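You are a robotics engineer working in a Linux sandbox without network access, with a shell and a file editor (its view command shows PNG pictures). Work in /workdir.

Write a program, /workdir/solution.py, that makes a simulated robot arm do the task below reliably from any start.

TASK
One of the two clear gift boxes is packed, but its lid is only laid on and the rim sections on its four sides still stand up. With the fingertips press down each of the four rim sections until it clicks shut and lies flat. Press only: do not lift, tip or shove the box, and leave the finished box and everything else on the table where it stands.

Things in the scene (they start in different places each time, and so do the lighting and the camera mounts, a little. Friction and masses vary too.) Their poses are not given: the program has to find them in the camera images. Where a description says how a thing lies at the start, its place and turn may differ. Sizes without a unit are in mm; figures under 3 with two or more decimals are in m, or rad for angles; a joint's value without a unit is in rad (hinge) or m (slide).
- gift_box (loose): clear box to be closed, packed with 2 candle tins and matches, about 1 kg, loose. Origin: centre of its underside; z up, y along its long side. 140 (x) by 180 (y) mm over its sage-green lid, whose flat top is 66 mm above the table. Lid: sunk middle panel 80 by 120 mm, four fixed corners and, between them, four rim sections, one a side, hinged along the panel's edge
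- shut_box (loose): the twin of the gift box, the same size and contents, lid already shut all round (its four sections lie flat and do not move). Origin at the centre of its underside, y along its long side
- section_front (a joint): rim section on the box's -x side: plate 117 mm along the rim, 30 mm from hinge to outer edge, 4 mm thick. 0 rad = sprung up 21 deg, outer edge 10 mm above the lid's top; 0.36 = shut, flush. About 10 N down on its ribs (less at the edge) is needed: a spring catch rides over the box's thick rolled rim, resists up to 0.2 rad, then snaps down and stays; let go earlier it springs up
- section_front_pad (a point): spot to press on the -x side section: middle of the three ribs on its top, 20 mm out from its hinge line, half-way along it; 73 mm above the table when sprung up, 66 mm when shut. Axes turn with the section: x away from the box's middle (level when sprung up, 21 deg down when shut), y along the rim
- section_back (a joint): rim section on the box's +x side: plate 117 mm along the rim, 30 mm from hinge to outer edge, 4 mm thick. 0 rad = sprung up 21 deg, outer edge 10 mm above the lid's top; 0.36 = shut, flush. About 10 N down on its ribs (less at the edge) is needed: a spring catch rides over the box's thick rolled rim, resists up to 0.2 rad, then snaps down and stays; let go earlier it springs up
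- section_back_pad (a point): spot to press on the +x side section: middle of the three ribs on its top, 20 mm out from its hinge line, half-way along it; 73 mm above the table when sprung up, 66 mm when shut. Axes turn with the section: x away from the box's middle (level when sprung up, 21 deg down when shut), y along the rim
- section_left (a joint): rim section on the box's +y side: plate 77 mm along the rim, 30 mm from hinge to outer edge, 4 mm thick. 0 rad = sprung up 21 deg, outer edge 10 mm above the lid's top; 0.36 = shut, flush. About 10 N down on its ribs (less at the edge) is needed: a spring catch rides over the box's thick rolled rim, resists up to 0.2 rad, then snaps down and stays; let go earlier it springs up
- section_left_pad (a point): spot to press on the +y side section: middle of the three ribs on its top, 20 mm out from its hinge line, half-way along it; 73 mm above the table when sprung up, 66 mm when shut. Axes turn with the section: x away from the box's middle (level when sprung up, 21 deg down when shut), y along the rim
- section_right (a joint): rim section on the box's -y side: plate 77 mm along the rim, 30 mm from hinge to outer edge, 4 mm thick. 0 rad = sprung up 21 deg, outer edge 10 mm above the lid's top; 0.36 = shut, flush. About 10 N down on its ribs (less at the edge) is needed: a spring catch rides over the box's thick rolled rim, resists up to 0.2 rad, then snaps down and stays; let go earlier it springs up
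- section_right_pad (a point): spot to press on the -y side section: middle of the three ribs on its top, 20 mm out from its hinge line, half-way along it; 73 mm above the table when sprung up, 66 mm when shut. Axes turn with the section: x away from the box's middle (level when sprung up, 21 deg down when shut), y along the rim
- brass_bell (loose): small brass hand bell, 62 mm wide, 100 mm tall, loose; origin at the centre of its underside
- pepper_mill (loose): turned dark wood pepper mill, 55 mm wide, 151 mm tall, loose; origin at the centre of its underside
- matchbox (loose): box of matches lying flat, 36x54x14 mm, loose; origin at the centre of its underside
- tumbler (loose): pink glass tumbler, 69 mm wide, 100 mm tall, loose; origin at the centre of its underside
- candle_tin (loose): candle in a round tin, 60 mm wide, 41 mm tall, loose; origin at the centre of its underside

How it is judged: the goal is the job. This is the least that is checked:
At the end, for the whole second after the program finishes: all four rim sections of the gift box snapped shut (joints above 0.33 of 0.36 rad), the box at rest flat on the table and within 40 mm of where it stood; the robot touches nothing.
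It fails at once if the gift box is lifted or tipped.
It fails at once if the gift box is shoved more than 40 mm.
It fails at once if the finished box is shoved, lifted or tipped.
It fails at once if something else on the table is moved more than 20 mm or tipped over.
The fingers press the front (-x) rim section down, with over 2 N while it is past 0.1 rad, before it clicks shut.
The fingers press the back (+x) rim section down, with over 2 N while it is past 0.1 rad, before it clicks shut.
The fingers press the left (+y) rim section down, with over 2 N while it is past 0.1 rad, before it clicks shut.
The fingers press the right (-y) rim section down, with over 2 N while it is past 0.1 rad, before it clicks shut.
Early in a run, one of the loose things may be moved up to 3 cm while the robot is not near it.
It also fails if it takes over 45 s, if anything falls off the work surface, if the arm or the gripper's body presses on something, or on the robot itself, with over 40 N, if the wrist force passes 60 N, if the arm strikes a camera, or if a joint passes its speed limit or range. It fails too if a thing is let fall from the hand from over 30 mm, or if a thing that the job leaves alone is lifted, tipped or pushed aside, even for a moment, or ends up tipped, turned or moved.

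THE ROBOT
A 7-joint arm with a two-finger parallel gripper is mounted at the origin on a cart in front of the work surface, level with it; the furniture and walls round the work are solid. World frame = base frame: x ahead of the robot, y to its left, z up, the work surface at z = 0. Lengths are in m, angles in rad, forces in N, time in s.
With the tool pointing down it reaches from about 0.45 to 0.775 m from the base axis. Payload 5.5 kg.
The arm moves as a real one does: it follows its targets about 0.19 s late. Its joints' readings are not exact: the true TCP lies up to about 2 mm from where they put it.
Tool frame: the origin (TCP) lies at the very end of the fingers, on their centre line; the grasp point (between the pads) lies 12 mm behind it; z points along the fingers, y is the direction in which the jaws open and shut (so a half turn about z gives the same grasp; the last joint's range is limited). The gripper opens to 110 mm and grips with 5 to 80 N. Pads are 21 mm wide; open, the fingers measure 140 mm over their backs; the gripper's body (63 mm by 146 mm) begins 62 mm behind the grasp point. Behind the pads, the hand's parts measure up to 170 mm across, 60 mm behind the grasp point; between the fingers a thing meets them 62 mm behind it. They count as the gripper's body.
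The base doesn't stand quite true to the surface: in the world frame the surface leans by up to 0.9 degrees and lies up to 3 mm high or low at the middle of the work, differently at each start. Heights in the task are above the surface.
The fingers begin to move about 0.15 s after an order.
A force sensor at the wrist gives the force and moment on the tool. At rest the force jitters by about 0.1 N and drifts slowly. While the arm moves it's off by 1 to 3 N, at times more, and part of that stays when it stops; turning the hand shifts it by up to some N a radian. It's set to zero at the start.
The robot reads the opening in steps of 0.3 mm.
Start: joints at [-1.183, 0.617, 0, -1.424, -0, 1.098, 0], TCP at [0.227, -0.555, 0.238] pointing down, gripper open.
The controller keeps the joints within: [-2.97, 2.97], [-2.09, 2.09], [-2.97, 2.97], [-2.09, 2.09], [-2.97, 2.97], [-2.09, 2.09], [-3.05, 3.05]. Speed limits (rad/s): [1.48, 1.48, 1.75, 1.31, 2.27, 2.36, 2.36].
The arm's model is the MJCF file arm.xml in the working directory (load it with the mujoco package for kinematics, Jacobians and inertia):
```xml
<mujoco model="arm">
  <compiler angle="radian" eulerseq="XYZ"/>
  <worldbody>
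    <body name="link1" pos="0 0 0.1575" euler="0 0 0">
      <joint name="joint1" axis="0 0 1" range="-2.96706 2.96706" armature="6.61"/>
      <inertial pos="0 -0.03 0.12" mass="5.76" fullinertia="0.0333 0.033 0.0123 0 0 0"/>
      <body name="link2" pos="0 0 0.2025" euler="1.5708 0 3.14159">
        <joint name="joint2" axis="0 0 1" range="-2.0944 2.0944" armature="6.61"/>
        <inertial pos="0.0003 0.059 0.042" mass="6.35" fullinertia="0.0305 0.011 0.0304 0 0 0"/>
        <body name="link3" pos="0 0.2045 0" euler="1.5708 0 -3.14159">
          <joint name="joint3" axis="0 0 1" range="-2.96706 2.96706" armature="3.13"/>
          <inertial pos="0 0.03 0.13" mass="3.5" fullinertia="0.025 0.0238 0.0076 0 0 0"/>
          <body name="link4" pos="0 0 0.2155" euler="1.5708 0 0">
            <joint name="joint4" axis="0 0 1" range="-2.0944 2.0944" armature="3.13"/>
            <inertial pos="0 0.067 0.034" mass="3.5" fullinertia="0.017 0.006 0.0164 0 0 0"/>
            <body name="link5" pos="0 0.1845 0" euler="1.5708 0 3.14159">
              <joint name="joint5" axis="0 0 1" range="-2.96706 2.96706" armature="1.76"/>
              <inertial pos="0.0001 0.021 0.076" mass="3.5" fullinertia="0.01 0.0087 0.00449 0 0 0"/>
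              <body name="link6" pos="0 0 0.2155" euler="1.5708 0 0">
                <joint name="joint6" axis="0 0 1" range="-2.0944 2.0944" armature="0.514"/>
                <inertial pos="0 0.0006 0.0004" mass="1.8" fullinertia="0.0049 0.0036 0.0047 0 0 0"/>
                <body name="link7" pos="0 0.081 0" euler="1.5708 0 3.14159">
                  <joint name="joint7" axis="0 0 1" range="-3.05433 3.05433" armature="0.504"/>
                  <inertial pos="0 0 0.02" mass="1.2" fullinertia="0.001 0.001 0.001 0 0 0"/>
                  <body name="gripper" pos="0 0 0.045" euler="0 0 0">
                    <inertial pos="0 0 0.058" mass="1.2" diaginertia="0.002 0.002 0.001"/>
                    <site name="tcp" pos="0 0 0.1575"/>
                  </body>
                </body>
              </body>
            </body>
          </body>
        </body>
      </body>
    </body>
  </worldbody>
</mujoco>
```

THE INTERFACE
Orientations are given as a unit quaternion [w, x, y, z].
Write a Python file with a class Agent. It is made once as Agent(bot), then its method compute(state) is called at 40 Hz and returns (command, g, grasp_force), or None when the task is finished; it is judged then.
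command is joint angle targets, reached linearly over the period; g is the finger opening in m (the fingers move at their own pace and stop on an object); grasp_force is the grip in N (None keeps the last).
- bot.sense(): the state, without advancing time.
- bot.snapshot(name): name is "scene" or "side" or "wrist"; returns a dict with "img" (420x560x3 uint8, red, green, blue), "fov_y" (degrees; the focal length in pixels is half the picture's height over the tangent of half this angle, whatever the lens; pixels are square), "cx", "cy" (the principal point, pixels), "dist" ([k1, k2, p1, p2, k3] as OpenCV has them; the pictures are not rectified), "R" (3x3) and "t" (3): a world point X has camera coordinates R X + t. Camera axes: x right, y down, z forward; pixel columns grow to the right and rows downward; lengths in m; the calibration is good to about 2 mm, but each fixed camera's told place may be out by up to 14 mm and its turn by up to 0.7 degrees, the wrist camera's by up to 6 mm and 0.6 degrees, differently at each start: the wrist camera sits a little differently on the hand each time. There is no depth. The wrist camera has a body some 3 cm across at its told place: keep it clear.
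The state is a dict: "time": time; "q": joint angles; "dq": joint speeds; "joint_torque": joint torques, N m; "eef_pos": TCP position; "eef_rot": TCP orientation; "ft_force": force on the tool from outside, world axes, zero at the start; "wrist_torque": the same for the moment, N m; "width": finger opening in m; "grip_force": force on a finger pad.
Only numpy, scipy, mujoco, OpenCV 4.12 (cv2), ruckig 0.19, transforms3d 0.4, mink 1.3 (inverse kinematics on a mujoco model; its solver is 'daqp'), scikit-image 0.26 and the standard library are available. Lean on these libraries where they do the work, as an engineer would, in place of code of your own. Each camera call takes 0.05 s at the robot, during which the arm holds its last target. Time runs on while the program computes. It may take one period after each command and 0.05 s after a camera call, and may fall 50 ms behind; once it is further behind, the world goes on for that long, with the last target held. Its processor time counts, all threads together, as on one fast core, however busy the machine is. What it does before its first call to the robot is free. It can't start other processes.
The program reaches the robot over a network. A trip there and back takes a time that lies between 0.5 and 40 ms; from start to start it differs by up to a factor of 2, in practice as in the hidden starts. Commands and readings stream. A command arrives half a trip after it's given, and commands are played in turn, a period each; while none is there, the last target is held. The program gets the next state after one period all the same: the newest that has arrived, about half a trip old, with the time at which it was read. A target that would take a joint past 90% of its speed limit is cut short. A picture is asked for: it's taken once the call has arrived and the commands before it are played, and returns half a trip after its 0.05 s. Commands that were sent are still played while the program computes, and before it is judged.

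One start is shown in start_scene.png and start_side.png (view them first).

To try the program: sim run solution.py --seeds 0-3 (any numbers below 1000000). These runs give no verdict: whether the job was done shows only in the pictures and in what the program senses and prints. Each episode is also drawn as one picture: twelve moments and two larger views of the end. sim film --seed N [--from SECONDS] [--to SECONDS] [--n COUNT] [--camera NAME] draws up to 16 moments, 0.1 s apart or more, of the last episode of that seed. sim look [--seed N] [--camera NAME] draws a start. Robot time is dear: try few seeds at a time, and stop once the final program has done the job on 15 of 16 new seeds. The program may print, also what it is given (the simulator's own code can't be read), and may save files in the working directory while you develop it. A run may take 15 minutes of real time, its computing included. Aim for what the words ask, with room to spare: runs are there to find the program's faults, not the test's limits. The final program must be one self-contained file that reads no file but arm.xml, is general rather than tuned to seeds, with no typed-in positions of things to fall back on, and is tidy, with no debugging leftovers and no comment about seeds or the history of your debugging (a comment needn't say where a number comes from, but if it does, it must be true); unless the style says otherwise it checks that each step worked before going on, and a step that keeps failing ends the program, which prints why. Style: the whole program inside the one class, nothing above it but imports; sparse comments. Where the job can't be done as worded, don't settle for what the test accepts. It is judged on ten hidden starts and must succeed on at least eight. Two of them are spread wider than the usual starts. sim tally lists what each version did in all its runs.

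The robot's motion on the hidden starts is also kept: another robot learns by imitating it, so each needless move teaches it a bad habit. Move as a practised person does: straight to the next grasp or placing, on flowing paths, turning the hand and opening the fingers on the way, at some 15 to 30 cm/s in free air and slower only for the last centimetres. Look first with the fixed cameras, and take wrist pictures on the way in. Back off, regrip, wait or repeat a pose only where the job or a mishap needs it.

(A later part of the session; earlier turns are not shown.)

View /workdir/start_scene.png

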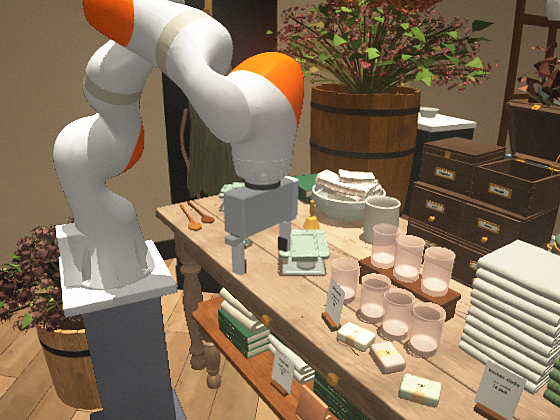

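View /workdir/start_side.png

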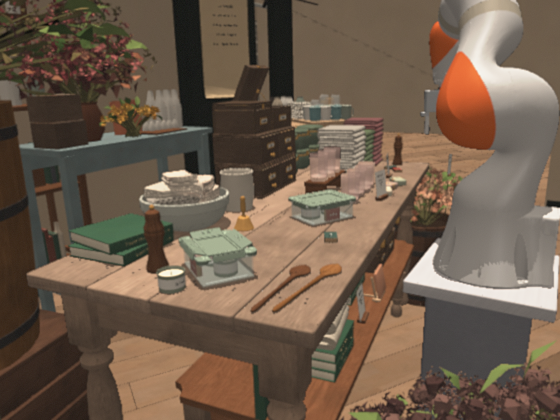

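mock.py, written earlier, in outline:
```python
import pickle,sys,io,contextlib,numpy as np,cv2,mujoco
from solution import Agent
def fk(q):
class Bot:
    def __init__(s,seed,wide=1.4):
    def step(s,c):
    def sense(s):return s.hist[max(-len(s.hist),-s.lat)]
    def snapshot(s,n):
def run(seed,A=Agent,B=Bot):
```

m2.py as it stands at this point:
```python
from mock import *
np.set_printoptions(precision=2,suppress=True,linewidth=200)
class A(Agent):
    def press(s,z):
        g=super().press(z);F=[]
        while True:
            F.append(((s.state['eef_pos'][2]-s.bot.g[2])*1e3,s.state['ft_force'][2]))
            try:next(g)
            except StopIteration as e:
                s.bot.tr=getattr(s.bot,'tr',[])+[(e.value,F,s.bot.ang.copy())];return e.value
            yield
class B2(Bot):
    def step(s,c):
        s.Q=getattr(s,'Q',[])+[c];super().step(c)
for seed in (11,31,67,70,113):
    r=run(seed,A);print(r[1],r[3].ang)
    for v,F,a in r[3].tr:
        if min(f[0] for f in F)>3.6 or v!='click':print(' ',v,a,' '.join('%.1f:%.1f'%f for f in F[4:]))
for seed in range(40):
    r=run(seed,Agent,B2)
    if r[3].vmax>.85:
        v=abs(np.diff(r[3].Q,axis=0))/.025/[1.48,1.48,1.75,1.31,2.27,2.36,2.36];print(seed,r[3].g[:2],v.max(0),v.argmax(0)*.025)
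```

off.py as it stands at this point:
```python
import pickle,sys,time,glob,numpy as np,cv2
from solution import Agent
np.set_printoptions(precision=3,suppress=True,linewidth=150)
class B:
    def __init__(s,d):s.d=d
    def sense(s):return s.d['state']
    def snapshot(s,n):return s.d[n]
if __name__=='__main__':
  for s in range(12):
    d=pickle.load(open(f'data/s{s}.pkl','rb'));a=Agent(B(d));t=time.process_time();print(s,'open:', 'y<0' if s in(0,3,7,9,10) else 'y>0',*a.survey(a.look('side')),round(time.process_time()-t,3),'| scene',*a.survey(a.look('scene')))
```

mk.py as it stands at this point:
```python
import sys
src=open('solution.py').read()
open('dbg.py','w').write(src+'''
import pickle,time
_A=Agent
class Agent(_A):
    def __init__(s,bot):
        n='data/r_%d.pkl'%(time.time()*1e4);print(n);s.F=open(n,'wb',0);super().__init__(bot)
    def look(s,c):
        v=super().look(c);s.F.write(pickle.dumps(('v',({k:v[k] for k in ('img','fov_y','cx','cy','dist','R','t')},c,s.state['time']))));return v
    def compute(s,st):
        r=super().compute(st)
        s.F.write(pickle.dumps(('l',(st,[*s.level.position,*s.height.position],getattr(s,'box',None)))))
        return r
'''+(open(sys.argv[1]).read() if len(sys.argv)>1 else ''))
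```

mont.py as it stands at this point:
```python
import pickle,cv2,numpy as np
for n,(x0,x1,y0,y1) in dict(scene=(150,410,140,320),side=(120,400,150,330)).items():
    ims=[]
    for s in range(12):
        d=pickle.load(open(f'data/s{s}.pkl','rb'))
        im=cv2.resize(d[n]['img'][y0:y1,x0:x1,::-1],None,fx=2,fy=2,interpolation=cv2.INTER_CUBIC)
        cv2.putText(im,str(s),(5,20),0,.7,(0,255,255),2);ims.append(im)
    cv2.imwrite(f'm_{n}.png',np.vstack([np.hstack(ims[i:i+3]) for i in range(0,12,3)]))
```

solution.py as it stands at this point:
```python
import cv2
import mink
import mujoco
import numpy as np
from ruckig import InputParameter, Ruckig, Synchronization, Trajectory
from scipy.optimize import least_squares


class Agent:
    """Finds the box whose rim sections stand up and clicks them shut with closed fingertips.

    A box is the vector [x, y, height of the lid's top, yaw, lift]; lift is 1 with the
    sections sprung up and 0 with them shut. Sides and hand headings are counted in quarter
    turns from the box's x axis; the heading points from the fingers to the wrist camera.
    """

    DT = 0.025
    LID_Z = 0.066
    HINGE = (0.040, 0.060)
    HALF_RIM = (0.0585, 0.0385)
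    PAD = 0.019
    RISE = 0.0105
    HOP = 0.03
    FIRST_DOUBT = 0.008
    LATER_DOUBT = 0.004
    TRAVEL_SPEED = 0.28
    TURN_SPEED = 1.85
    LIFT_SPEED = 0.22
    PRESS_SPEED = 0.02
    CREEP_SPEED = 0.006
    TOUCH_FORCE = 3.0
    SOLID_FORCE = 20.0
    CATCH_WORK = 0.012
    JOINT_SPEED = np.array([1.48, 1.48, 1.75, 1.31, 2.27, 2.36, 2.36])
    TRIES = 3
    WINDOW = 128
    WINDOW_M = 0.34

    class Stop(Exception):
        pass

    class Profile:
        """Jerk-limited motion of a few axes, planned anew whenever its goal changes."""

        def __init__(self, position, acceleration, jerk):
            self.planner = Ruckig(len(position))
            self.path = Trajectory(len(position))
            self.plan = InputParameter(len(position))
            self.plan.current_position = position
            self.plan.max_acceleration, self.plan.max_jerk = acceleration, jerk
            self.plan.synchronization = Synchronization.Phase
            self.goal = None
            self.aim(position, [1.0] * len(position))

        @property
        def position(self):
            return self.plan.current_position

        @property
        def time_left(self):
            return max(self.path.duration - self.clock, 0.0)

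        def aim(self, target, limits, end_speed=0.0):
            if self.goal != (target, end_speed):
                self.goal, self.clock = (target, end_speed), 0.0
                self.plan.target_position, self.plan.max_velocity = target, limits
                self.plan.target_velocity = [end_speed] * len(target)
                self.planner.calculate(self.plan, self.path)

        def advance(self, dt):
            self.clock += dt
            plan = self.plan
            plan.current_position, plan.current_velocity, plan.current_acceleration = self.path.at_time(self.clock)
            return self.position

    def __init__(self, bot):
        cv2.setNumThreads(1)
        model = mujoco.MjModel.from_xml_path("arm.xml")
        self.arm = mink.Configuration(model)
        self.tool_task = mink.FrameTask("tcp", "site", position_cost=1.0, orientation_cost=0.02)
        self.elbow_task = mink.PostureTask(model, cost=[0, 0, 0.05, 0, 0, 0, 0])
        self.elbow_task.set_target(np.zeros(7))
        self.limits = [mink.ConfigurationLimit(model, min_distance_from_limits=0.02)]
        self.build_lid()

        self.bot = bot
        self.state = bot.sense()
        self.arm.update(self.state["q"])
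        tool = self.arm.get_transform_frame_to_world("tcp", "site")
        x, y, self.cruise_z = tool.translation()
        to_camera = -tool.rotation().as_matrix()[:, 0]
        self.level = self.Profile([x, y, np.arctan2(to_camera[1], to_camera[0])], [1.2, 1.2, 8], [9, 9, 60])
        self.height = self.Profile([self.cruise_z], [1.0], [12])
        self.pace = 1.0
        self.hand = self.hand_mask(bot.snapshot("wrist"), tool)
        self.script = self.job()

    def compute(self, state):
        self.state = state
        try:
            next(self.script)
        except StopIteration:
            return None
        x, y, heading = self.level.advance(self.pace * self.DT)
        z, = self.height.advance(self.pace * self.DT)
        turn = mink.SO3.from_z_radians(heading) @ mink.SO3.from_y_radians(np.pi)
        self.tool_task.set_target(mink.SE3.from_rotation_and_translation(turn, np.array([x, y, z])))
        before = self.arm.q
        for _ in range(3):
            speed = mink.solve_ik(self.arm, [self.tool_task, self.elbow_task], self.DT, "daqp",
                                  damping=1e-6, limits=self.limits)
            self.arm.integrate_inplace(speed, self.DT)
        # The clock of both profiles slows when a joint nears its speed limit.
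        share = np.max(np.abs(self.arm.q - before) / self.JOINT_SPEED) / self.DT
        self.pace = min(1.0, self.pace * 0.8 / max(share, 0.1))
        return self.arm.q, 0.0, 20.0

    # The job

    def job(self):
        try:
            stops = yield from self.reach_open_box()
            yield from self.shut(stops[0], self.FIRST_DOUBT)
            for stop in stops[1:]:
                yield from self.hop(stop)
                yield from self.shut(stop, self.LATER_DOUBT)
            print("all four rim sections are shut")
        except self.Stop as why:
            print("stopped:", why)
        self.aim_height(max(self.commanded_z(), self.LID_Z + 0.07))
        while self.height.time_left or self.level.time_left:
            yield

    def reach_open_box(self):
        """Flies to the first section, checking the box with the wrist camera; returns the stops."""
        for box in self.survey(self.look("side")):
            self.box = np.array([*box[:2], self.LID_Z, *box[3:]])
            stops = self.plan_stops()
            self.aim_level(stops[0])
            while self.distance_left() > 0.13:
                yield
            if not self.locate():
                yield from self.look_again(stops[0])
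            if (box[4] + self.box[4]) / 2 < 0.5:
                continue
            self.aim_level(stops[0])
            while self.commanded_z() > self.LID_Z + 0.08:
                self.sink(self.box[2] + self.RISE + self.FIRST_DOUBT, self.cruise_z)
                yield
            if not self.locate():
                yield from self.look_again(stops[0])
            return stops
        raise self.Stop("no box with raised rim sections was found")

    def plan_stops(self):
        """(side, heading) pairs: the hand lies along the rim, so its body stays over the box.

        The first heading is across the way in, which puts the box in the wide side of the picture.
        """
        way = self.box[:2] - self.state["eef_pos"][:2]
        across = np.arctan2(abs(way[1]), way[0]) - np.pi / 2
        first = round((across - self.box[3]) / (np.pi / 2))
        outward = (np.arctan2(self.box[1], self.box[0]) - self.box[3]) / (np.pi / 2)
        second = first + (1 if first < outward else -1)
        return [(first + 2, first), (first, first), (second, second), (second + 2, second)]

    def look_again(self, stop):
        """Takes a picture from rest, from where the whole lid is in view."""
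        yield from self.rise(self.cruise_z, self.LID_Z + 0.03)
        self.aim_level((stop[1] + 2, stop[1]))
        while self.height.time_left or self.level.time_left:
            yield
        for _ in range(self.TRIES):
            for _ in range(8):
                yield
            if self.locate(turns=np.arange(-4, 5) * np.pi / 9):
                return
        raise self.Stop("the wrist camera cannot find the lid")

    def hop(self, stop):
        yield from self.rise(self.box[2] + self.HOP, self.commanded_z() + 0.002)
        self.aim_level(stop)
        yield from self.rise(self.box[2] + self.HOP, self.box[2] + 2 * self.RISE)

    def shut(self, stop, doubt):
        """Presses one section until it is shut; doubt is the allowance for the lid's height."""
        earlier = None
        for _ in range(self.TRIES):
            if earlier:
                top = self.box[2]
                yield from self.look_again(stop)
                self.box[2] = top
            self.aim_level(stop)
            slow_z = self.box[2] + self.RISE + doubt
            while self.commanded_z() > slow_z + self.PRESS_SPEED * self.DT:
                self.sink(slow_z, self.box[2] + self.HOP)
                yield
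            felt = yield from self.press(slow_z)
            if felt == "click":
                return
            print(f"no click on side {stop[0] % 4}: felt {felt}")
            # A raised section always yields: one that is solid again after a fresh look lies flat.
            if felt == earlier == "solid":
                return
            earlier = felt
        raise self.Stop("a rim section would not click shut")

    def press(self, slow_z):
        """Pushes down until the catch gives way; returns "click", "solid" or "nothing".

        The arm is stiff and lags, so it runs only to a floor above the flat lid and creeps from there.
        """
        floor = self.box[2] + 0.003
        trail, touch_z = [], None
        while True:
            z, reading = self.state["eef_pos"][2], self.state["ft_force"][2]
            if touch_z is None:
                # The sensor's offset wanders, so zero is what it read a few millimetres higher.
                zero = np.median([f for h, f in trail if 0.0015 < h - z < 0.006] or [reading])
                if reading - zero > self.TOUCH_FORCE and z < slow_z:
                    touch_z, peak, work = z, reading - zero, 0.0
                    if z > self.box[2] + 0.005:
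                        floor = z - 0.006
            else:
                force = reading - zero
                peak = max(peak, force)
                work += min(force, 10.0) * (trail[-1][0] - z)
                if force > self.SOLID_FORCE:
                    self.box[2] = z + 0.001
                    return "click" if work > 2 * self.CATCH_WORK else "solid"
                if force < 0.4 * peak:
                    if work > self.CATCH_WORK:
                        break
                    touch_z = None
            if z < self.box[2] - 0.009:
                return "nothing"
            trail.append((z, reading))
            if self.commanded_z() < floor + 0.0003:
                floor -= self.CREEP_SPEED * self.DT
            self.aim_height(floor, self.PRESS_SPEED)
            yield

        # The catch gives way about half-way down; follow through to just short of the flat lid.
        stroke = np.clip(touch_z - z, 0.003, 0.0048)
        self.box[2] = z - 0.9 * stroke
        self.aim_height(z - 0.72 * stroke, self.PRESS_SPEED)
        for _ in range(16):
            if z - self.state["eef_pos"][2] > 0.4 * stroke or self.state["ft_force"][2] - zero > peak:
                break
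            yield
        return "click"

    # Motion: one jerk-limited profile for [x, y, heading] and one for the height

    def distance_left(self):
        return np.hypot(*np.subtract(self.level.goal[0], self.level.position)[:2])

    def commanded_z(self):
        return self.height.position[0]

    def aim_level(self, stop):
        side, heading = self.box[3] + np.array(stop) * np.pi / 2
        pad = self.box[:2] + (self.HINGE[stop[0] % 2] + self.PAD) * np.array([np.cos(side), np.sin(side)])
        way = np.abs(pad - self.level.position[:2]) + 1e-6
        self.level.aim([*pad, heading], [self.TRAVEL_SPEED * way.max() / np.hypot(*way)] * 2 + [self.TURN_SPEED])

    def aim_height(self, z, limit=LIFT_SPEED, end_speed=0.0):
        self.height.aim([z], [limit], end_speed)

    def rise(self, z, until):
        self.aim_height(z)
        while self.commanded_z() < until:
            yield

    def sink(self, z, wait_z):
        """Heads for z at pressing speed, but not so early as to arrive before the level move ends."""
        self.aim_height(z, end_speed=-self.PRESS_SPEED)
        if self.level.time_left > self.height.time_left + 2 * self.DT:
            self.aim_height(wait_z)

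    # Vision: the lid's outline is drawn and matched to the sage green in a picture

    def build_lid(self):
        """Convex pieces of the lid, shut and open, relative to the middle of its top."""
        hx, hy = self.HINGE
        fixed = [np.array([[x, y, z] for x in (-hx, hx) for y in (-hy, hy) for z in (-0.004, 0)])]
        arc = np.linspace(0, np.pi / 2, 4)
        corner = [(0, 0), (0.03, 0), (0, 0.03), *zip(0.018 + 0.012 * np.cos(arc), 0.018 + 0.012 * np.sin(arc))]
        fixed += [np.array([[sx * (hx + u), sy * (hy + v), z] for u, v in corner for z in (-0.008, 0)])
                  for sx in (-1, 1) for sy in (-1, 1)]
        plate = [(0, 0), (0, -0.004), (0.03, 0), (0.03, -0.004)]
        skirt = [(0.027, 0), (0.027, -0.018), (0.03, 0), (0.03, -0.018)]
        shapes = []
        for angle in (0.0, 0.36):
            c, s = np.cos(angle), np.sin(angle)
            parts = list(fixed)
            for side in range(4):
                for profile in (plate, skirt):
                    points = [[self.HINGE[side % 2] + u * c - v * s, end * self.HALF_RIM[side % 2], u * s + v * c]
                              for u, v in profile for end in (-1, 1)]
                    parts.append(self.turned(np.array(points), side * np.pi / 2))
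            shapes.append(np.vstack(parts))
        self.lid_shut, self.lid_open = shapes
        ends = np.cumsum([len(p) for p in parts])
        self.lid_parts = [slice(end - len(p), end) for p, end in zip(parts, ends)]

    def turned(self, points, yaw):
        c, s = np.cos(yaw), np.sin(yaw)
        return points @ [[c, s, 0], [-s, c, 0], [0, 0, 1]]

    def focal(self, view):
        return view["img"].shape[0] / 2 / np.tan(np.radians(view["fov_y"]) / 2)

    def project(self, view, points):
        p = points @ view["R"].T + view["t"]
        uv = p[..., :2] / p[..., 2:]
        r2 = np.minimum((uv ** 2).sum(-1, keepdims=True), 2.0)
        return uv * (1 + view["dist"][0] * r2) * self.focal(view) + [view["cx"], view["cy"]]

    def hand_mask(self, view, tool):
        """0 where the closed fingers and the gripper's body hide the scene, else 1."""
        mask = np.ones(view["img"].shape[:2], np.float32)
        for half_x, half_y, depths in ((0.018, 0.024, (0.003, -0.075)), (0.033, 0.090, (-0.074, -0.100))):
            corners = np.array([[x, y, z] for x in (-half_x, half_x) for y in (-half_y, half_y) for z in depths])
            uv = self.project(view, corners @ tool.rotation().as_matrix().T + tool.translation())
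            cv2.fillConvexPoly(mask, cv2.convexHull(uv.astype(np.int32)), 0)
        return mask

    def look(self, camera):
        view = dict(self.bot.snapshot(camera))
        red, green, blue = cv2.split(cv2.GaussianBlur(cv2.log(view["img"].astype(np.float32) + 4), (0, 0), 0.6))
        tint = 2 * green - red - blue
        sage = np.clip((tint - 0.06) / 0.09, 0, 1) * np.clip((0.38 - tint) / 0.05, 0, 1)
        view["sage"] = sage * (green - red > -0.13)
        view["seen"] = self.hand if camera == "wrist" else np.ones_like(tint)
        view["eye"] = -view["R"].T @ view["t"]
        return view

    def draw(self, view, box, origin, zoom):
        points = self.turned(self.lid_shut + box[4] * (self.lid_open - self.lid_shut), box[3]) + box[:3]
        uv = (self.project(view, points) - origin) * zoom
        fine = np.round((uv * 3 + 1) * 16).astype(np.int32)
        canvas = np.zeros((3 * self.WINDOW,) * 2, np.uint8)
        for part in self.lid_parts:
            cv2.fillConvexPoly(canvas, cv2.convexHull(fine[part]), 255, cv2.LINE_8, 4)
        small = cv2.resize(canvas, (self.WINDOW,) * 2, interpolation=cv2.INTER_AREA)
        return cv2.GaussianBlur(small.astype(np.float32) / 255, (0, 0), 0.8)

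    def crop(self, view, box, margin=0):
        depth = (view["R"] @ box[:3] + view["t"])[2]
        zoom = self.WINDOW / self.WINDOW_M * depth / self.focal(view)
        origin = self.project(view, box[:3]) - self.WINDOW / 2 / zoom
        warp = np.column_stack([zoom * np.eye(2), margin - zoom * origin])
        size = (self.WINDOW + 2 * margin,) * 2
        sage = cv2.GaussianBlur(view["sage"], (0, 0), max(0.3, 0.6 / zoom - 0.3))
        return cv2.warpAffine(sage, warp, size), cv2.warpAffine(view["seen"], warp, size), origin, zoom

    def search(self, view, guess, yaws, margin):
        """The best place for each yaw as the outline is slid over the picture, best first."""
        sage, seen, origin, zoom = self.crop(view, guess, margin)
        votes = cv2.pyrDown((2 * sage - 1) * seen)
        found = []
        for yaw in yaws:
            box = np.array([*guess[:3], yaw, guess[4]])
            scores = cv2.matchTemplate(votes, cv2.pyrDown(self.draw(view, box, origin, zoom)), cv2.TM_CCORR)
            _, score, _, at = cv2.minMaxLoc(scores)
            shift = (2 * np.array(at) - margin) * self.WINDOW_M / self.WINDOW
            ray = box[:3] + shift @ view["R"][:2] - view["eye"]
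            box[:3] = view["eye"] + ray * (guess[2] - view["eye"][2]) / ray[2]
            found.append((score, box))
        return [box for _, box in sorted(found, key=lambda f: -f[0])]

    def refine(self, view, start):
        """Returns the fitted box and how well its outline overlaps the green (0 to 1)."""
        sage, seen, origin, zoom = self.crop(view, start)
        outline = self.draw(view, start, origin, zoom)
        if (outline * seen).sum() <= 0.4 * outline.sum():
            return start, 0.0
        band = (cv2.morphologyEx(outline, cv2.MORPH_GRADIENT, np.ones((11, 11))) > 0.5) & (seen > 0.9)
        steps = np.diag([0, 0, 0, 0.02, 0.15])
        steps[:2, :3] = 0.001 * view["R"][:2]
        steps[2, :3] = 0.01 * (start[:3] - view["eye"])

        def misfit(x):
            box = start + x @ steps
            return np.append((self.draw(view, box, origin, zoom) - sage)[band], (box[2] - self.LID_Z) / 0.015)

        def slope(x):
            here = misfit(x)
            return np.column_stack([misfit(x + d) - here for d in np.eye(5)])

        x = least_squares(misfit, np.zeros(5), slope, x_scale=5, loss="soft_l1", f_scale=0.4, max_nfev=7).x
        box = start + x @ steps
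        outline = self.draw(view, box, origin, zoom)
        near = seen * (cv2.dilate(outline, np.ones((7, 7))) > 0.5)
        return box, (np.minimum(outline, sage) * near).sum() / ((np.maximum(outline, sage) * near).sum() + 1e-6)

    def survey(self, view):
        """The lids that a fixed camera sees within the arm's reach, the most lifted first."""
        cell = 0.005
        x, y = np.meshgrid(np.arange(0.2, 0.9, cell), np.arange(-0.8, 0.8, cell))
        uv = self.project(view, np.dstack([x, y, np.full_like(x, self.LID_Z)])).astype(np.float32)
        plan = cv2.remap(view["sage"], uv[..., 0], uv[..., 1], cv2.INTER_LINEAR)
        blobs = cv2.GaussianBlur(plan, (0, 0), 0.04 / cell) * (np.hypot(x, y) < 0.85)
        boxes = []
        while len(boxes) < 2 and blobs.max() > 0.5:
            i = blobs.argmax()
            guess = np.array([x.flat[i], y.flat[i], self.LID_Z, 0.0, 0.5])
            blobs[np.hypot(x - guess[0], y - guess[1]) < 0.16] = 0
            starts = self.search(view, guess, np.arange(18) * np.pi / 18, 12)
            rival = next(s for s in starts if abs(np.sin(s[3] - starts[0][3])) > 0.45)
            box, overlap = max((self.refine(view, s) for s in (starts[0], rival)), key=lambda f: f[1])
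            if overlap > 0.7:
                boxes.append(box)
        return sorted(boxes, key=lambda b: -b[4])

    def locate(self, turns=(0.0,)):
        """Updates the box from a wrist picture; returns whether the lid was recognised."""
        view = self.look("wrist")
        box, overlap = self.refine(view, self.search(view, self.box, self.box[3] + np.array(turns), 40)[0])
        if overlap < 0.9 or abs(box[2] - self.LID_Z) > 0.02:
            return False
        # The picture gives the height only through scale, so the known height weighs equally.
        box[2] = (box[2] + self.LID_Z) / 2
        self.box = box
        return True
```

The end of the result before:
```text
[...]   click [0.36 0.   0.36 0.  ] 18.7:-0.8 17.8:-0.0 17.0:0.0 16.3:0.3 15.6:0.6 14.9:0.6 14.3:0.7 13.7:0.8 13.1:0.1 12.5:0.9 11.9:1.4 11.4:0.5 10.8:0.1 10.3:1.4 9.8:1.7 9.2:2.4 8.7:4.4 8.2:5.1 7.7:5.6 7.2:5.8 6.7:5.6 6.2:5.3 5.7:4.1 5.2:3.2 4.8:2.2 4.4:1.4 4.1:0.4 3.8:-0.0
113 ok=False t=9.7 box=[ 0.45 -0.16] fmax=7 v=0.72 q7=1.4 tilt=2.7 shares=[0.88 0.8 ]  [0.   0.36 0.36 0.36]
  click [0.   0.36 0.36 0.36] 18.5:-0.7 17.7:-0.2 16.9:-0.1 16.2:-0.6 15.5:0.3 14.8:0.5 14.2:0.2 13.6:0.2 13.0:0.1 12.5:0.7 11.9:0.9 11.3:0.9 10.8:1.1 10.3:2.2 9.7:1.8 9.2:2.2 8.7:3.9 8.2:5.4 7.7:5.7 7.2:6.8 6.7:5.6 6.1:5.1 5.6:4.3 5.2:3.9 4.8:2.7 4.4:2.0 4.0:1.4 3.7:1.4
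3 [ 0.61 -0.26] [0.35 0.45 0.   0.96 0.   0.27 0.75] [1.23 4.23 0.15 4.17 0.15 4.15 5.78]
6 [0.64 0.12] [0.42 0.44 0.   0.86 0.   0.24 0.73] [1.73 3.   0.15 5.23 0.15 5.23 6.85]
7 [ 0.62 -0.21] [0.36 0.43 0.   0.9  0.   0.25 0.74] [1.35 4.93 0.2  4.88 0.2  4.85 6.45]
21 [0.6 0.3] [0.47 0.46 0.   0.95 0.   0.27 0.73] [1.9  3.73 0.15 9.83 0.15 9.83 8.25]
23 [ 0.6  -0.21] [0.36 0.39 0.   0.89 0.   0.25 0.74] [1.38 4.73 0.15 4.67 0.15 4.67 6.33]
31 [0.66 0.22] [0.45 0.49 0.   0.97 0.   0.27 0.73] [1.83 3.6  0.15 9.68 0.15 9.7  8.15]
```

```bash
cd /workdir; cat > m2.py <<'E'
from mock import *
np.set_printoptions(precision=3,suppress=True,linewidth=200)
class A(Agent):
    def press(s,z):
        g=super().press(z);F=[]
        while True:
            F.append(((s.state['eef_pos'][2]-s.bot.g[2])*1e3,s.state['ft_force'][2]))
            try:next(g)
            except StopIteration as e:
                s.bot.tr=getattr(s.bot,'tr',[])+[(e.value,F,s.bot.ang.copy())];return e.value
            yield
    def locate(s,turns=(0.,)):
        r=super().locate(turns);print(r,s.box);return r
    def survey(s,v):
        r=super().survey(v);print(r);return r
for seed in (70,87,270,344,201):
    r=run(seed,A);print(r[1],r[3].boxes,r[3].pk)
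    for v,F,a in r[3].tr:
        if v!='click':print(' ',v,a,' '.join('%.1f:%.1f'%f for f in F[4:45]));break
E
OMP_NUM_THREADS=1 python m2.py
```

```text
70 ok=True t=15.7 box=[0.52 0.14] fmax=34 v=0.72 q7=1.6 tilt=0.0 shares=[0.85 1.   1.  ] [array([0.496, 0.14 , 0.06 , 0.161, 0.898]), array([ 0.59 , -0.237,  0.061,  0.061, -0.028])];True [0.514 0.137 0.066 0.152 0.93 ];True [0.514 0.136 0.065 0.153 0.959];no click on side 1: felt solid;True [0.514 0.134 0.065 0.155 0.978];no click on side 1: felt solid; [array([ 0.614, -0.252,  0.062,  0.049,  0.   ]), array([0.515, 0.135, 0.062, 0.154, 1.   ])] 5.592206626225745
  solid [0.36 0.36 0.36 0.  ] 19.8:0.5 18.9:0.9 18.1:0.9 17.4:1.0 16.7:1.1 16.0:0.1 15.4:1.1 14.8:1.7 14.2:0.6 13.6:0.2 13.0:0.7 12.5:1.0 11.9:1.1 11.4:1.4 10.9:0.8 10.3:1.4 9.8:1.1 9.3:1.5 8.8:3.1 8.3:3.6 7.8:4.0 7.3:4.5 6.8:4.3 6.4:3.8 6.0:3.7 5.6:3.9 5.2:2.8 4.8:2.4 4.4:1.1 3.9:0.3 3.5:-0.0 3.1:-0.5 2.8:-0.1 2.5:-0.7 2.2:-0.4 1.9:-0.3 1.6:-0.2 1.4:-0.1 1.2:-0.1 1.0:0.1 0.8:0.3
87 ok=True t=15.6 box=[0.44 0.11] fmax=38 v=0.70 q7=1.8 tilt=5.0 shares=[0.74 1.   1.  ] [array([0.429, 0.128, 0.076, 0.269, 0.877]), array([ 0.589, -0.216,  0.076,  2.907, -0.021])];True [0.438 0.111 0.069 0.265 1.   ];True [0.438 0.11  0.068 0.267 0.967];no click on side 0: felt solid;True [0.437 0.11  0.068 0.266 0.993];no click on side 0: felt solid; [array([ 0.602, -0.239,  0.066,  2.908,  0.   ]), array([0.439, 0.111, 0.066, 0.267, 1.   ])] 5.718564902455653
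  solid [0.36 0.   0.36 0.  ] 19.1:0.3 18.2:-0.1 17.4:-0.5 16.6:-0.6 15.9:-0.1 15.2:-0.1 14.5:-0.6 13.9:0.1 13.3:-0.1 12.7:0.6 12.1:1.3 11.5:1.5 11.0:1.2 10.4:0.9 9.9:0.7 9.4:1.2 8.8:1.2 8.3:3.0 7.8:4.1 7.3:5.1 6.8:5.6 6.3:5.8 5.8:5.8 5.2:5.4 4.7:4.2 4.2:2.8 3.8:1.7 3.3:0.8 3.0:0.2 2.6:0.5 2.3:0.1 2.0:0.3 1.7:0.3 1.5:0.3 1.3:0.4 1.0:0.2 0.8:0.1 0.6:0.6 0.5:0.2 0.3:0.7 0.1:0.5
270 ok=True t=15.8 box=[0.61 0.14] fmax=34 v=0.80 q7=1.4 tilt=0.0 shares=[1.   0.89 1.  ] [array([0.604, 0.156, 0.088, 0.535, 0.883]), array([ 0.454, -0.25 ,  0.085,  0.327,  0.063])];True [0.61  0.139 0.068 0.532 1.003];True [0.61  0.139 0.068 0.531 0.985];no click on side 1: felt solid;True [0.61  0.138 0.069 0.533 0.95 ];no click on side 1: felt solid; [array([ 0.457, -0.271,  0.069,  0.327,  0.   ]), array([0.611, 0.136, 0.069, 0.532, 1.   ])] 5.942976570352465
  solid [0.   0.36 0.   0.  ] 25.7:-0.3 24.1:-0.3 22.7:0.2 21.4:-0.1 20.3:-0.3 19.2:0.1 18.3:0.6 17.4:0.4 16.6:0.5 15.9:1.1 15.2:1.3 14.5:1.1 13.9:0.7 13.2:0.7 12.6:0.9 12.1:0.6 11.5:0.9 10.9:0.2 10.4:0.8 9.8:0.7 9.3:0.9 8.8:2.2 8.3:3.2 7.7:4.6 7.2:5.1 6.7:4.9 6.2:4.0 5.7:4.3 5.2:3.6 4.7:2.8 4.2:2.0 3.8:1.7 3.4:0.6 3.1:0.8 2.7:0.4 2.5:0.4 2.2:0.5 1.9:0.4 1.7:0.4 1.5:0.1 1.3:0.0
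344 ok=True t=15.4 box=[0.55 0.16] fmax=32 v=0.74 q7=1.4 tilt=0.0 shares=[0.9  0.86 1.  ] [array([0.556, 0.164, 0.053, 1.581, 0.889]), array([ 0.616, -0.106,  0.055,  1.059, -0.041])];True [0.552 0.16  0.064 1.58  0.878];True [0.552 0.16  0.063 1.578 0.951];no click on side 2: felt solid;True [0.555 0.162 0.063 1.576 0.957];no click on side 2: felt solid; [array([ 0.618, -0.117,  0.065,  1.068,  0.   ]), array([0.553, 0.162, 0.065, 1.579, 1.   ])] 5.745548297626045
  solid [0.36 0.36 0.36 0.36] 18.3:0.7 17.4:0.1 16.7:1.1 15.9:1.4 15.3:1.9 14.6:1.3 14.0:0.8 13.4:0.5 12.8:0.7 12.2:0.9 11.7:1.4 11.1:1.2 10.6:0.4 10.0:0.9 9.5:1.3 9.0:2.6 8.5:3.5 8.0:4.6 7.4:5.4 6.9:5.6 6.4:5.7 5.9:4.8 5.4:3.6 4.9:2.1 4.4:0.7 4.0:0.4 3.6:-0.4 3.3:-0.8 3.0:-0.7 2.7:0.0 2.4:0.1 2.2:0.3 1.9:0.3 1.7:0.2 1.5:0.2 1.3:0.0 1.1:-0.2 0.9:-0.2 0.8:0.1 0.6:-0.1 0.4:-0.0
201 ok=False t=18.8 box=[0.58 0.12] fmax=0 v=0.76 q7=0.5 tilt=0.0 shares=[0.52 0.99 0.59 0.67 0.67] [array([ 0.601, -0.044,  0.067,  1.062,  1.031]), array([0.546, 0.151, 0.065, 0.025, 0.973])];False [ 0.601 -0.044  0.066  1.062  1.031];True [ 0.634 -0.114  0.063  1.589  0.156];True [ 0.637 -0.115  0.064  1.588 -0.133];no click on side 1: felt nothing;True [ 0.637 -0.115  0.064  1.589 -0.336];no click on side 1: felt nothing;True [ 0.637 -0.115  0.064  1.588 -0.208];no click on side 1: felt nothing;stopped: a rim section would not click shut; [array([ 0.637, -0.11 ,  0.062,  1.591,  0.   ]), array([0.575, 0.122, 0.062, 0.008, 1.   ])] 6.547506529666643
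  nothing [0. 0. 0. 0.] 30.4:-0.2 28.6:-0.4 27.0:-0.3 25.7:0.5 24.4:0.4 23.3:1.1 22.3:1.0 21.4:0.6 20.5:0.4 19.8:0.2 19.0:-0.0 18.3:-0.5 17.7:-0.3 17.0:0.0 16.4:0.0 15.8:-0.2 15.2:-0.0 14.7:-0.0 14.1:-0.1 13.6:0.1 13.0:0.5 12.5:0.2 12.0:-0.1 11.5:0.2 10.9:0.2 10.4:0.7 9.9:0.7 9.4:0.7 8.9:0.3 8.4:-0.2 7.9:0.2 7.5:0.2 7.1:-0.0 6.7:-0.2 6.4:-0.3 6.1:-0.5 5.8:-0.5 5.6:-0.6 5.4:-0.2 5.1:-0.1 4.9:-0.3
```

```bash
cd /workdir; python - <<'E'
s=open('solution.py').read()
a=s.index("            if (box[4] + self.box[4]) / 2 < 0.5:");b=s.index('        raise self.Stop("no box with')
s=s[:a]+'''            lift_from_above = self.box[4]
            if box[4] + lift_from_above < 1:
                continue
            self.aim_level(stops[0])
            while self.commanded_z() > self.LID_Z + 0.08:
                self.sink(self.box[2] + self.RISE + self.FIRST_DOUBT, self.cruise_z)
                yield
            if not self.locate():
                yield from self.look_again(stops[0])
            if lift_from_above + self.box[4] > 1:
                return stops
            yield from self.rise(self.cruise_z, self.cruise_z - 0.05)
'''+s[b:]
a=s.index("        boxes = []\n        while len(boxes)");b=s.index("    def locate")
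s=s[:a]+'''        spots = []
        while len(spots) < 3 and blobs.max() > 0.5:
            spots.append(np.array([x.flat[blobs.argmax()], y.flat[blobs.argmax()], self.LID_Z]))
            blobs[np.hypot(x - spots[-1][0], y - spots[-1][1]) < 0.18] = 0
        boxes = []
        for spot in sorted(spots, key=lambda p: np.linalg.norm(p - view["eye"])):
            starts = self.search(view, np.array([*spot, 0.0, 0.5]), np.arange(18) * np.pi / 18, 12)
            rival = next(s for s in starts if abs(np.sin(s[3] - starts[0][3])) > 0.45)
            box, overlap = max((self.refine(view, s) for s in (starts[0], rival)), key=lambda f: f[1])
            if overlap > 0.7 and abs(box[2] - self.LID_Z) < 0.07:
                boxes.append(box)
                # A nearer lid may hide part of the next one.
                cv2.fillConvexPoly(view["seen"], cv2.convexHull(self.lid_pixels(view, box).astype(np.int32)), 0)
        return sorted(boxes, key=lambda b: -b[4])

'''+s[b:]
s=s.replace('''    def draw(self, view, box, origin, zoom):
        points = self.turned(self.lid_shut + box[4] * (self.lid_open - self.lid_shut), box[3]) + box[:3]
        uv = (self.project(view, points) - origin) * zoom
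''','''    def lid_pixels(self, view, box):
        points = self.lid_shut + box[4] * (self.lid_open - self.lid_shut)
        return self.project(view, self.turned(points, box[3]) + box[:3])

    def draw(self, view, box, origin, zoom):
        uv = (self.lid_pixels(view, box) - origin) * zoom
''')
s=s.replace("CATCH_WORK = 0.012","CATCH_WORK = 0.009").replace("work > 2 * self.CATCH_WORK","work > 0.02")
open('solution.py','w').write(s)
E
OMP_NUM_THREADS=1 python mock.py 500 | tail -n +7
cat > light.py <<'E'
from off import *
# side-view robustness to exposure and colour cast
for name,g,gam,off in (('base',(1,1,1),1,0),('dark',(.45,.45,.45),1,0),('bright',(1.3,1.3,1.3),1,0),('warm',(1.1,1,.85),1,0),('cool',(.9,1,1.12),1,0),('green',(1,1.03,1),1,0),('magenta',(1,.97,1),1,0),('haze',(.8,.8,.8),1,30)):
    R=[]
    for s in range(12):
        d=pickle.load(open(f'data/s{s}.pkl','rb'));im=d['side']['img']*np.array(g)+off
        d['side']['img']=np.clip(im+np.random.normal(0,1.5,im.shape),0,255).astype('u1');a=Agent(B(d));b=a.survey(a.look('side'))
        ok=len(b)>0 and (b[0][1]<0)==(s in(0,3,7,9,10));R.append(f"{'' if ok else 'BAD'}{len(b)}:"+'/'.join('%.1f'%x[4] for x in b))
    print(name,*R)
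E
OMP_NUM_THREADS=1 python light.py
```

```text
70 ok=True t=15.7 box=[0.52 0.14] fmax=34 v=0.72 q7=1.6 tilt=0.0 shares=[0.85 1.   1.  ] no click on side 1: felt solid;no click on side 1: felt solid;
500 500 [[0.51851852 0.75308642]
 [0.75246914 0.79012346]
 [0.97530864 0.96296296]] 0.9210320547941783 34.10605356939031
base 2:1.0/0.0 2:0.8/-0.0 2:1.0/0.1 2:1.0/0.0 2:0.8/0.0 2:0.9/0.1 2:1.0/0.0 2:1.0/0.1 2:0.9/0.1 2:0.8/-0.0 2:1.1/0.0 2:0.9/0.2
dark 2:1.1/0.1 2:0.8/-0.0 2:0.8/0.1 2:1.0/0.1 2:0.8/0.1 2:0.8/0.2 2:1.0/0.0 2:0.9/0.1 2:0.9/0.2 2:0.8/-0.0 2:1.2/0.1 2:1.0/0.2
bright 2:1.0/0.1 2:0.9/-0.1 2:0.9/0.0 2:1.0/0.0 2:0.8/0.0 2:0.9/0.2 2:1.0/0.0 1:1.0 2:0.9/0.2 2:0.8/-0.0 2:1.0/0.1 2:0.9/0.2
warm 2:1.0/0.1 3:0.8/0.6/-0.1 3:0.9/0.1/-0.0 2:1.1/0.1 2:0.7/0.4 2:0.7/0.2 2:1.0/0.0 BAD3:1.5/1.1/0.6 2:0.9/0.1 2:0.9/-0.0 2:1.1/0.1 2:0.7/0.2
cool 2:1.0/0.1 2:0.8/-0.1 2:1.0/0.1 2:1.0/0.1 2:0.9/0.1 2:0.9/0.1 2:1.0/0.0 2:1.1/0.0 2:1.0/0.1 2:0.8/0.0 2:1.0/0.0 2:1.0/0.2
green 3:1.2/0.9/0.4 2:0.8/0.1 3:1.0/0.5/0.3 2:1.1/0.2 2:0.7/0.6 2:0.8/0.5 2:1.0/0.2 2:1.1/0.6 3:1.4/0.7/0.7 BAD2:1.2/0.9 3:1.3/0.8/0.2 2:0.7/0.3
magenta 2:1.0/-0.0 2:1.0/-0.1 2:0.9/0.0 2:1.1/0.0 2:1.1/0.3 2:1.0/0.1 2:1.0/0.0 2:1.0/0.1 2:1.0/0.1 2:0.9/0.1 2:0.8/0.1 2:1.0/0.2
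haze 2:1.0/0.0 2:0.9/-0.1 2:0.9/0.1 2:1.1/0.1 2:0.9/0.2 2:0.8/0.2 2:1.0/0.1 2:1.0/0.1 2:1.0/0.2 2:0.9/0.1 2:1.1/0.1 2:1.0/0.1
```

```bash
cd /workdir; cat > t.py <<'E'
from off import *
def tint(v):
    r,g,b=cv2.split(cv2.GaussianBlur(cv2.log(v["img"].astype(np.float32)+4),(0,0),.6));return 2*g-r-b,g-r
for s in range(12):
    d=pickle.load(open(f'data/s{s}.pkl','rb'));a=Agent(B(d));v=a.look('side');t,gr=tint(v);bs=a.survey(v)
    L=[]
    for b in bs:
        u=a.project(v,b[:3]).astype(int);L.append(np.median(t[u[1]-4:u[1]+5,u[0]-10:u[0]+11]))
    def at(p):u=a.project(v,np.array(p)).astype(int);return np.median(t[u[1]-3:u[1]+4,u[0]-6:u[0]+7])
    x,y=np.meshgrid(np.linspace(.45,.75,20),np.linspace(-.3,.4,30));u=a.project(v,np.dstack([x,y,0*x])).astype(int);tt=t[u[...,1],u[...,0]];w=gr[u[...,1],u[...,0]]<-.12
    tw,gw=tint(d['wrist'])
    print(s,'lid',np.array(L),'table %.3f'%np.median(tt[w]),'imgmed %.3f'%np.median(t),'woodmed %.3f'%np.median(t[gr<-.12]),'bowl %.3f'%at([.8,.1,.04]),'| wrist hand %.3f wood %.3f'%(np.median(tw[380:,:400]),np.median(tw[150:300,:100])))
E
python t.py
```

```text
0 lid [0.238 0.237] table -0.001 imgmed 0.020 woodmed 0.002 bowl 0.085 | wrist hand 0.029 wood 0.042
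1 lid [0.212 0.213] table -0.006 imgmed 0.014 woodmed -0.001 bowl 0.076 | wrist hand 0.005 wood 0.033
2 lid [0.231 0.234] table -0.003 imgmed 0.017 woodmed 0.001 bowl 0.079 | wrist hand 0.016 wood 0.039
3 lid [0.223 0.227] table -0.010 imgmed 0.006 woodmed -0.007 bowl 0.065 | wrist hand 0.034 wood 0.049
4 lid [0.241 0.237] table 0.004 imgmed 0.022 woodmed 0.010 bowl 0.079 | wrist hand 0.008 wood 0.039
5 lid [0.234 0.233] table -0.005 imgmed 0.013 woodmed -0.005 bowl 0.067 | wrist hand 0.022 wood 0.055
6 lid [0.212 0.213] table -0.028 imgmed -0.012 woodmed -0.022 bowl 0.051 | wrist hand 0.027 wood 0.042
7 lid [0.224 0.235] table 0.006 imgmed 0.023 woodmed 0.009 bowl 0.078 | wrist hand -0.016 wood 0.031
8 lid [0.237 0.231] table 0.007 imgmed 0.030 woodmed 0.013 bowl 0.086 | wrist hand 0.014 wood 0.047
9 lid [0.221 0.224] table -0.005 imgmed 0.006 woodmed -0.003 bowl 0.070 | wrist hand 0.014 wood 0.040
10 lid [0.224 0.223] table 0.012 imgmed 0.025 woodmed 0.012 bowl 0.088 | wrist hand 0.039 wood 0.065
11 lid [0.203 0.201] table -0.006 imgmed 0.013 woodmed -0.002 bowl 0.065 | wrist hand -0.008 wood 0.014
```

```bash
cd /workdir; python - <<'E'
s=open('solution.py').read()
s=s.replace('''        tint = 2 * green - red - blue
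''','''        tint, warmth = 2 * green - red - blue, red - green
        # The wood is neutral between green and magenta, so it shows the camera's colour cast.
        tint -= np.median(tint[::6, ::6][warmth[::6, ::6] >= np.median(warmth[::6, ::6])])
''').replace("sage * (green - red > -0.13)","sage * (warmth < 0.13)")
open('solution.py','w').write(s)
E
OMP_NUM_THREADS=1 python light.py; python mk.py x2.txt; rm data/r_*; sim run dbg.py --seeds 7,11,20,21,22,23 | grep -v drawn
```

```text
base 2:1.1/0.1 2:0.8/-0.1 2:0.9/0.0 2:1.1/0.0 2:0.8/0.1 2:0.8/0.1 2:0.9/0.1 2:1.0/0.0 2:0.9/0.1 2:0.9/0.0 2:1.0/0.1 2:0.8/0.2
dark 2:0.9/0.1 2:0.9/-0.1 2:1.0/0.1 2:1.1/0.1 2:0.8/0.1 2:0.9/0.1 2:1.0/0.1 2:0.9/0.2 2:0.9/0.2 2:0.9/-0.1 2:1.2/0.1 2:0.8/0.2
bright 2:1.0/0.1 2:0.8/-0.1 2:0.9/0.0 2:1.1/0.1 2:0.8/0.1 2:1.0/0.2 2:1.0/0.1 1:1.0 2:0.9/0.1 2:0.8/-0.0 2:1.1/0.1 2:0.9/0.1
warm 2:1.0/0.0 2:0.8/-0.0 2:1.0/0.1 2:1.1/0.0 2:0.8/0.1 2:0.8/0.2 2:1.0/0.0 2:1.0/0.0 2:0.9/0.1 2:0.8/-0.1 2:1.1/0.1 2:0.8/0.2
cool 2:1.0/0.1 2:0.8/-0.1 2:0.9/0.1 2:1.0/0.1 2:0.8/0.1 2:0.9/0.1 2:1.0/0.0 2:1.0/0.1 2:0.9/0.1 2:0.9/0.0 2:1.1/0.0 2:0.8/0.1
green 2:1.1/0.1 2:0.8/-0.1 2:0.9/0.1 2:1.0/0.1 2:0.8/0.1 2:0.9/0.1 2:0.9/0.1 2:1.1/0.1 2:0.9/0.1 2:0.8/0.0 2:1.1/0.1 2:0.8/0.2
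magenta 2:1.0/0.1 2:0.8/-0.1 2:0.9/0.1 2:1.0/0.0 2:0.8/0.1 2:0.8/0.1 2:1.0/0.1 2:1.0/0.0 2:0.9/0.1 2:0.8/0.0 2:1.1/0.1 2:0.8/0.2
haze 2:1.1/0.1 2:0.8/-0.1 2:0.9/-0.0 2:1.0/0.1 2:0.9/0.1 2:0.9/0.1 2:1.0/0.1 2:1.0/0.1 2:0.9/0.1 2:0.9/0.0 2:0.9/0.1 2:0.9/0.2
seed 7: ran (12.82 s, 0.12 s of it while the program computed)
  peaks (forces smoothed over 0.04 s; joint_speed as a share of its limit): {'wrist_N': 7.8, 'joint_speed': 0.71}
  printed:
    data/r_17992219652105.pkl
    survey [ 0.464 -0.203  0.058  2.816  1.038] [0.592 0.239 0.068 0.097 0.081]
    wrist t=1.38 [ 0.4525 -0.1905  0.0597  2.8153  0.9202] 0.887 False
    wrist t=2.25 [ 0.4496 -0.194   0.0635  2.8194  0.9242] 0.926 True
    wrist t=2.88 [ 0.45   -0.1941  0.064   2.8189  0.9587] 0.940 True
    press t=4.50 click lid 64.0 -> 63.7 peak 7.4 ticks 48
    press t=6.33 click lid 63.7 -> 63.8 peak 7.1 ticks 40
    press t=8.60 click lid 63.8 -> 62.5 peak 7.7 ticks 41
    press t=10.32 click lid 62.5 -> 65.7 peak 4.9 ticks 31
    all four rim sections are shut
    final side [ 0.477 -0.228  0.051  2.825  0.199] [0.59  0.241 0.069 0.098 0.053]
seed 11: ran (13.42 s, 0.13 s of it while the program computed)
  peaks (forces smoothed over 0.04 s; joint_speed as a share of its limit): {'wrist_N': 8.27, 'joint_speed': 0.69}
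  printed:
    data/r_17992219652072.pkl
    survey [0.506 0.121 0.07  0.405 0.851] [ 0.524 -0.205  0.065  2.083  0.187]
    wrist t=2.73 [0.488  0.1189 0.0599 0.3807 1.0249] 0.963 True
    wrist t=3.36 [0.4863 0.1146 0.0614 0.3833 0.8627] 0.979 True
    press t=4.98 click lid 61.4 -> 61.6 peak 8.0 ticks 48
    press t=6.83 click lid 61.6 -> 62.6 peak 8.3 ticks 36
    press t=9.06 click lid 62.6 -> 62.5 peak 7.0 ticks 39
    press t=10.91 click lid 62.5 -> 61.8 peak 6.6 ticks 41
    all four rim sections are shut
    final side [ 0.526 -0.211  0.063  2.078  0.261] [ 0.506  0.12   0.071  0.412 -0.022]
seed 20: ran (12.46 s, 0.12 s of it while the program computed)
  peaks (forces smoothed over 0.04 s; joint_speed as a share of its limit): {'wrist_N': 6.83, 'joint_speed': 0.71}
  printed:
    data/r_17992219665235.pkl
    survey [ 0.576 -0.151  0.08   2.094  0.888] [0.536 0.177 0.075 0.772 0.069]
    wrist t=1.86 [ 0.5809 -0.1778  0.0674  2.0602  1.0054] 0.975 True
    wrist t=2.49 [ 0.5794 -0.1794  0.068   2.0596  0.9679] 0.980 True
    press t=4.07 click lid 68.0 -> 68.2 peak 7.5 ticks 47
    press t=5.77 click lid 68.2 -> 69.4 peak 5.7 ticks 36
    press t=7.99 click lid 69.4 -> 69.4 peak 6.0 ticks 39
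    press t=9.97 click lid 69.4 -> 68.5 peak 7.3 ticks 41
    all four rim sections are shut
    final side [ 0.582 -0.161  0.078  2.101  0.255] [ 0.538  0.174  0.074  0.776 -0.021]
seed 21: ran (13.16 s, 0.12 s of it while the program computed)
  peaks (forces smoothed over 0.04 s; joint_speed as a share of its limit): {'wrist_N': 8.0, 'joint_speed': 0.72}
  printed:
    data/r_17992219663878.pkl
    survey [ 0.59   0.125  0.059 -0.065  0.932] [ 0.571 -0.202  0.051  2.607  0.216]
    wrist t=2.62 [ 0.6219  0.1047  0.063  -0.0733  1.1527] 0.959 True
    wrist t=3.25 [ 0.619   0.1021  0.0652 -0.0685  0.9532] 0.955 True
    press t=4.72 click lid 65.2 -> 66.7 peak 8.9 ticks 42
    press t=6.60 click lid 66.7 -> 65.4 peak 7.1 ticks 42
    press t=8.85 click lid 65.4 -> 65.6 peak 6.9 ticks 40
    press t=10.72 click lid 65.6 -> 66.7 peak 7.4 ticks 36
    all four rim sections are shut
    final side [ 0.57  -0.202  0.049  2.595  0.397] [ 0.6    0.111  0.054 -0.043  0.093]
seed 22: ran (12.7 s, 0.26 s of it while the program computed)
  peaks (forces smoothed over 0.04 s; joint_speed as a share of its limit): {'wrist_N': 7.92, 'joint_speed': 0.72}
  printed:
    data/r_17992220318500.pkl
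    survey [ 0.617 -0.095  0.06   0.068  0.856] [0.56  0.196 0.055 0.291 0.021]
    wrist t=1.98 [ 0.6252 -0.0972  0.0609  0.0524  1.2869] 0.944 True
    wrist t=2.60 [ 0.622  -0.1013  0.0633  0.0583  0.9185] 0.928 True
    press t=4.12 click lid 63.3 -> 64.9 peak 7.9 ticks 44
    press t=5.92 click lid 64.9 -> 64.4 peak 8.2 ticks 39
    press t=8.10 click lid 64.4 -> 65.1 peak 6.9 ticks 37
    press t=10.12 click lid 65.1 -> 64.3 peak 7.0 ticks 42
    all four rim sections are shut
    final side [0.56  0.196 0.055 0.288 0.011] [ 0.637 -0.126  0.049  0.087 -0.021]
seed 23: ran (13.17 s, 0.13 s of it while the program computed)
  peaks (forces smoothed over 0.04 s; joint_speed as a share of its limit): {'wrist_N': 8.12, 'joint_speed': 0.7}
  printed:
    data/r_17992220328148.pkl
    survey [0.493 0.132 0.061 2.614 1.002] [ 0.547 -0.145  0.059  2.316  0.045]
    wrist t=2.57 [0.4946 0.1301 0.0646 2.5953 1.14  ] 0.954 True
    wrist t=3.20 [0.4921 0.1255 0.0677 2.595  0.9701] 0.968 True
    press t=4.83 click lid 67.7 -> 66.9 peak 8.1 ticks 49
    press t=6.55 click lid 66.9 -> 67.6 peak 7.3 ticks 37
    press t=8.80 click lid 67.6 -> 67.0 peak 7.4 ticks 40
    press t=10.68 click lid 67.0 -> 67.6 peak 7.0 ticks 37
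    all four rim sections are shut
    final side [ 5.480e-01 -1.480e-01  5.800e-02  2.318e+00  1.000e-03] [ 0.499  0.123  0.059  2.621 -0.019]
6 run
```

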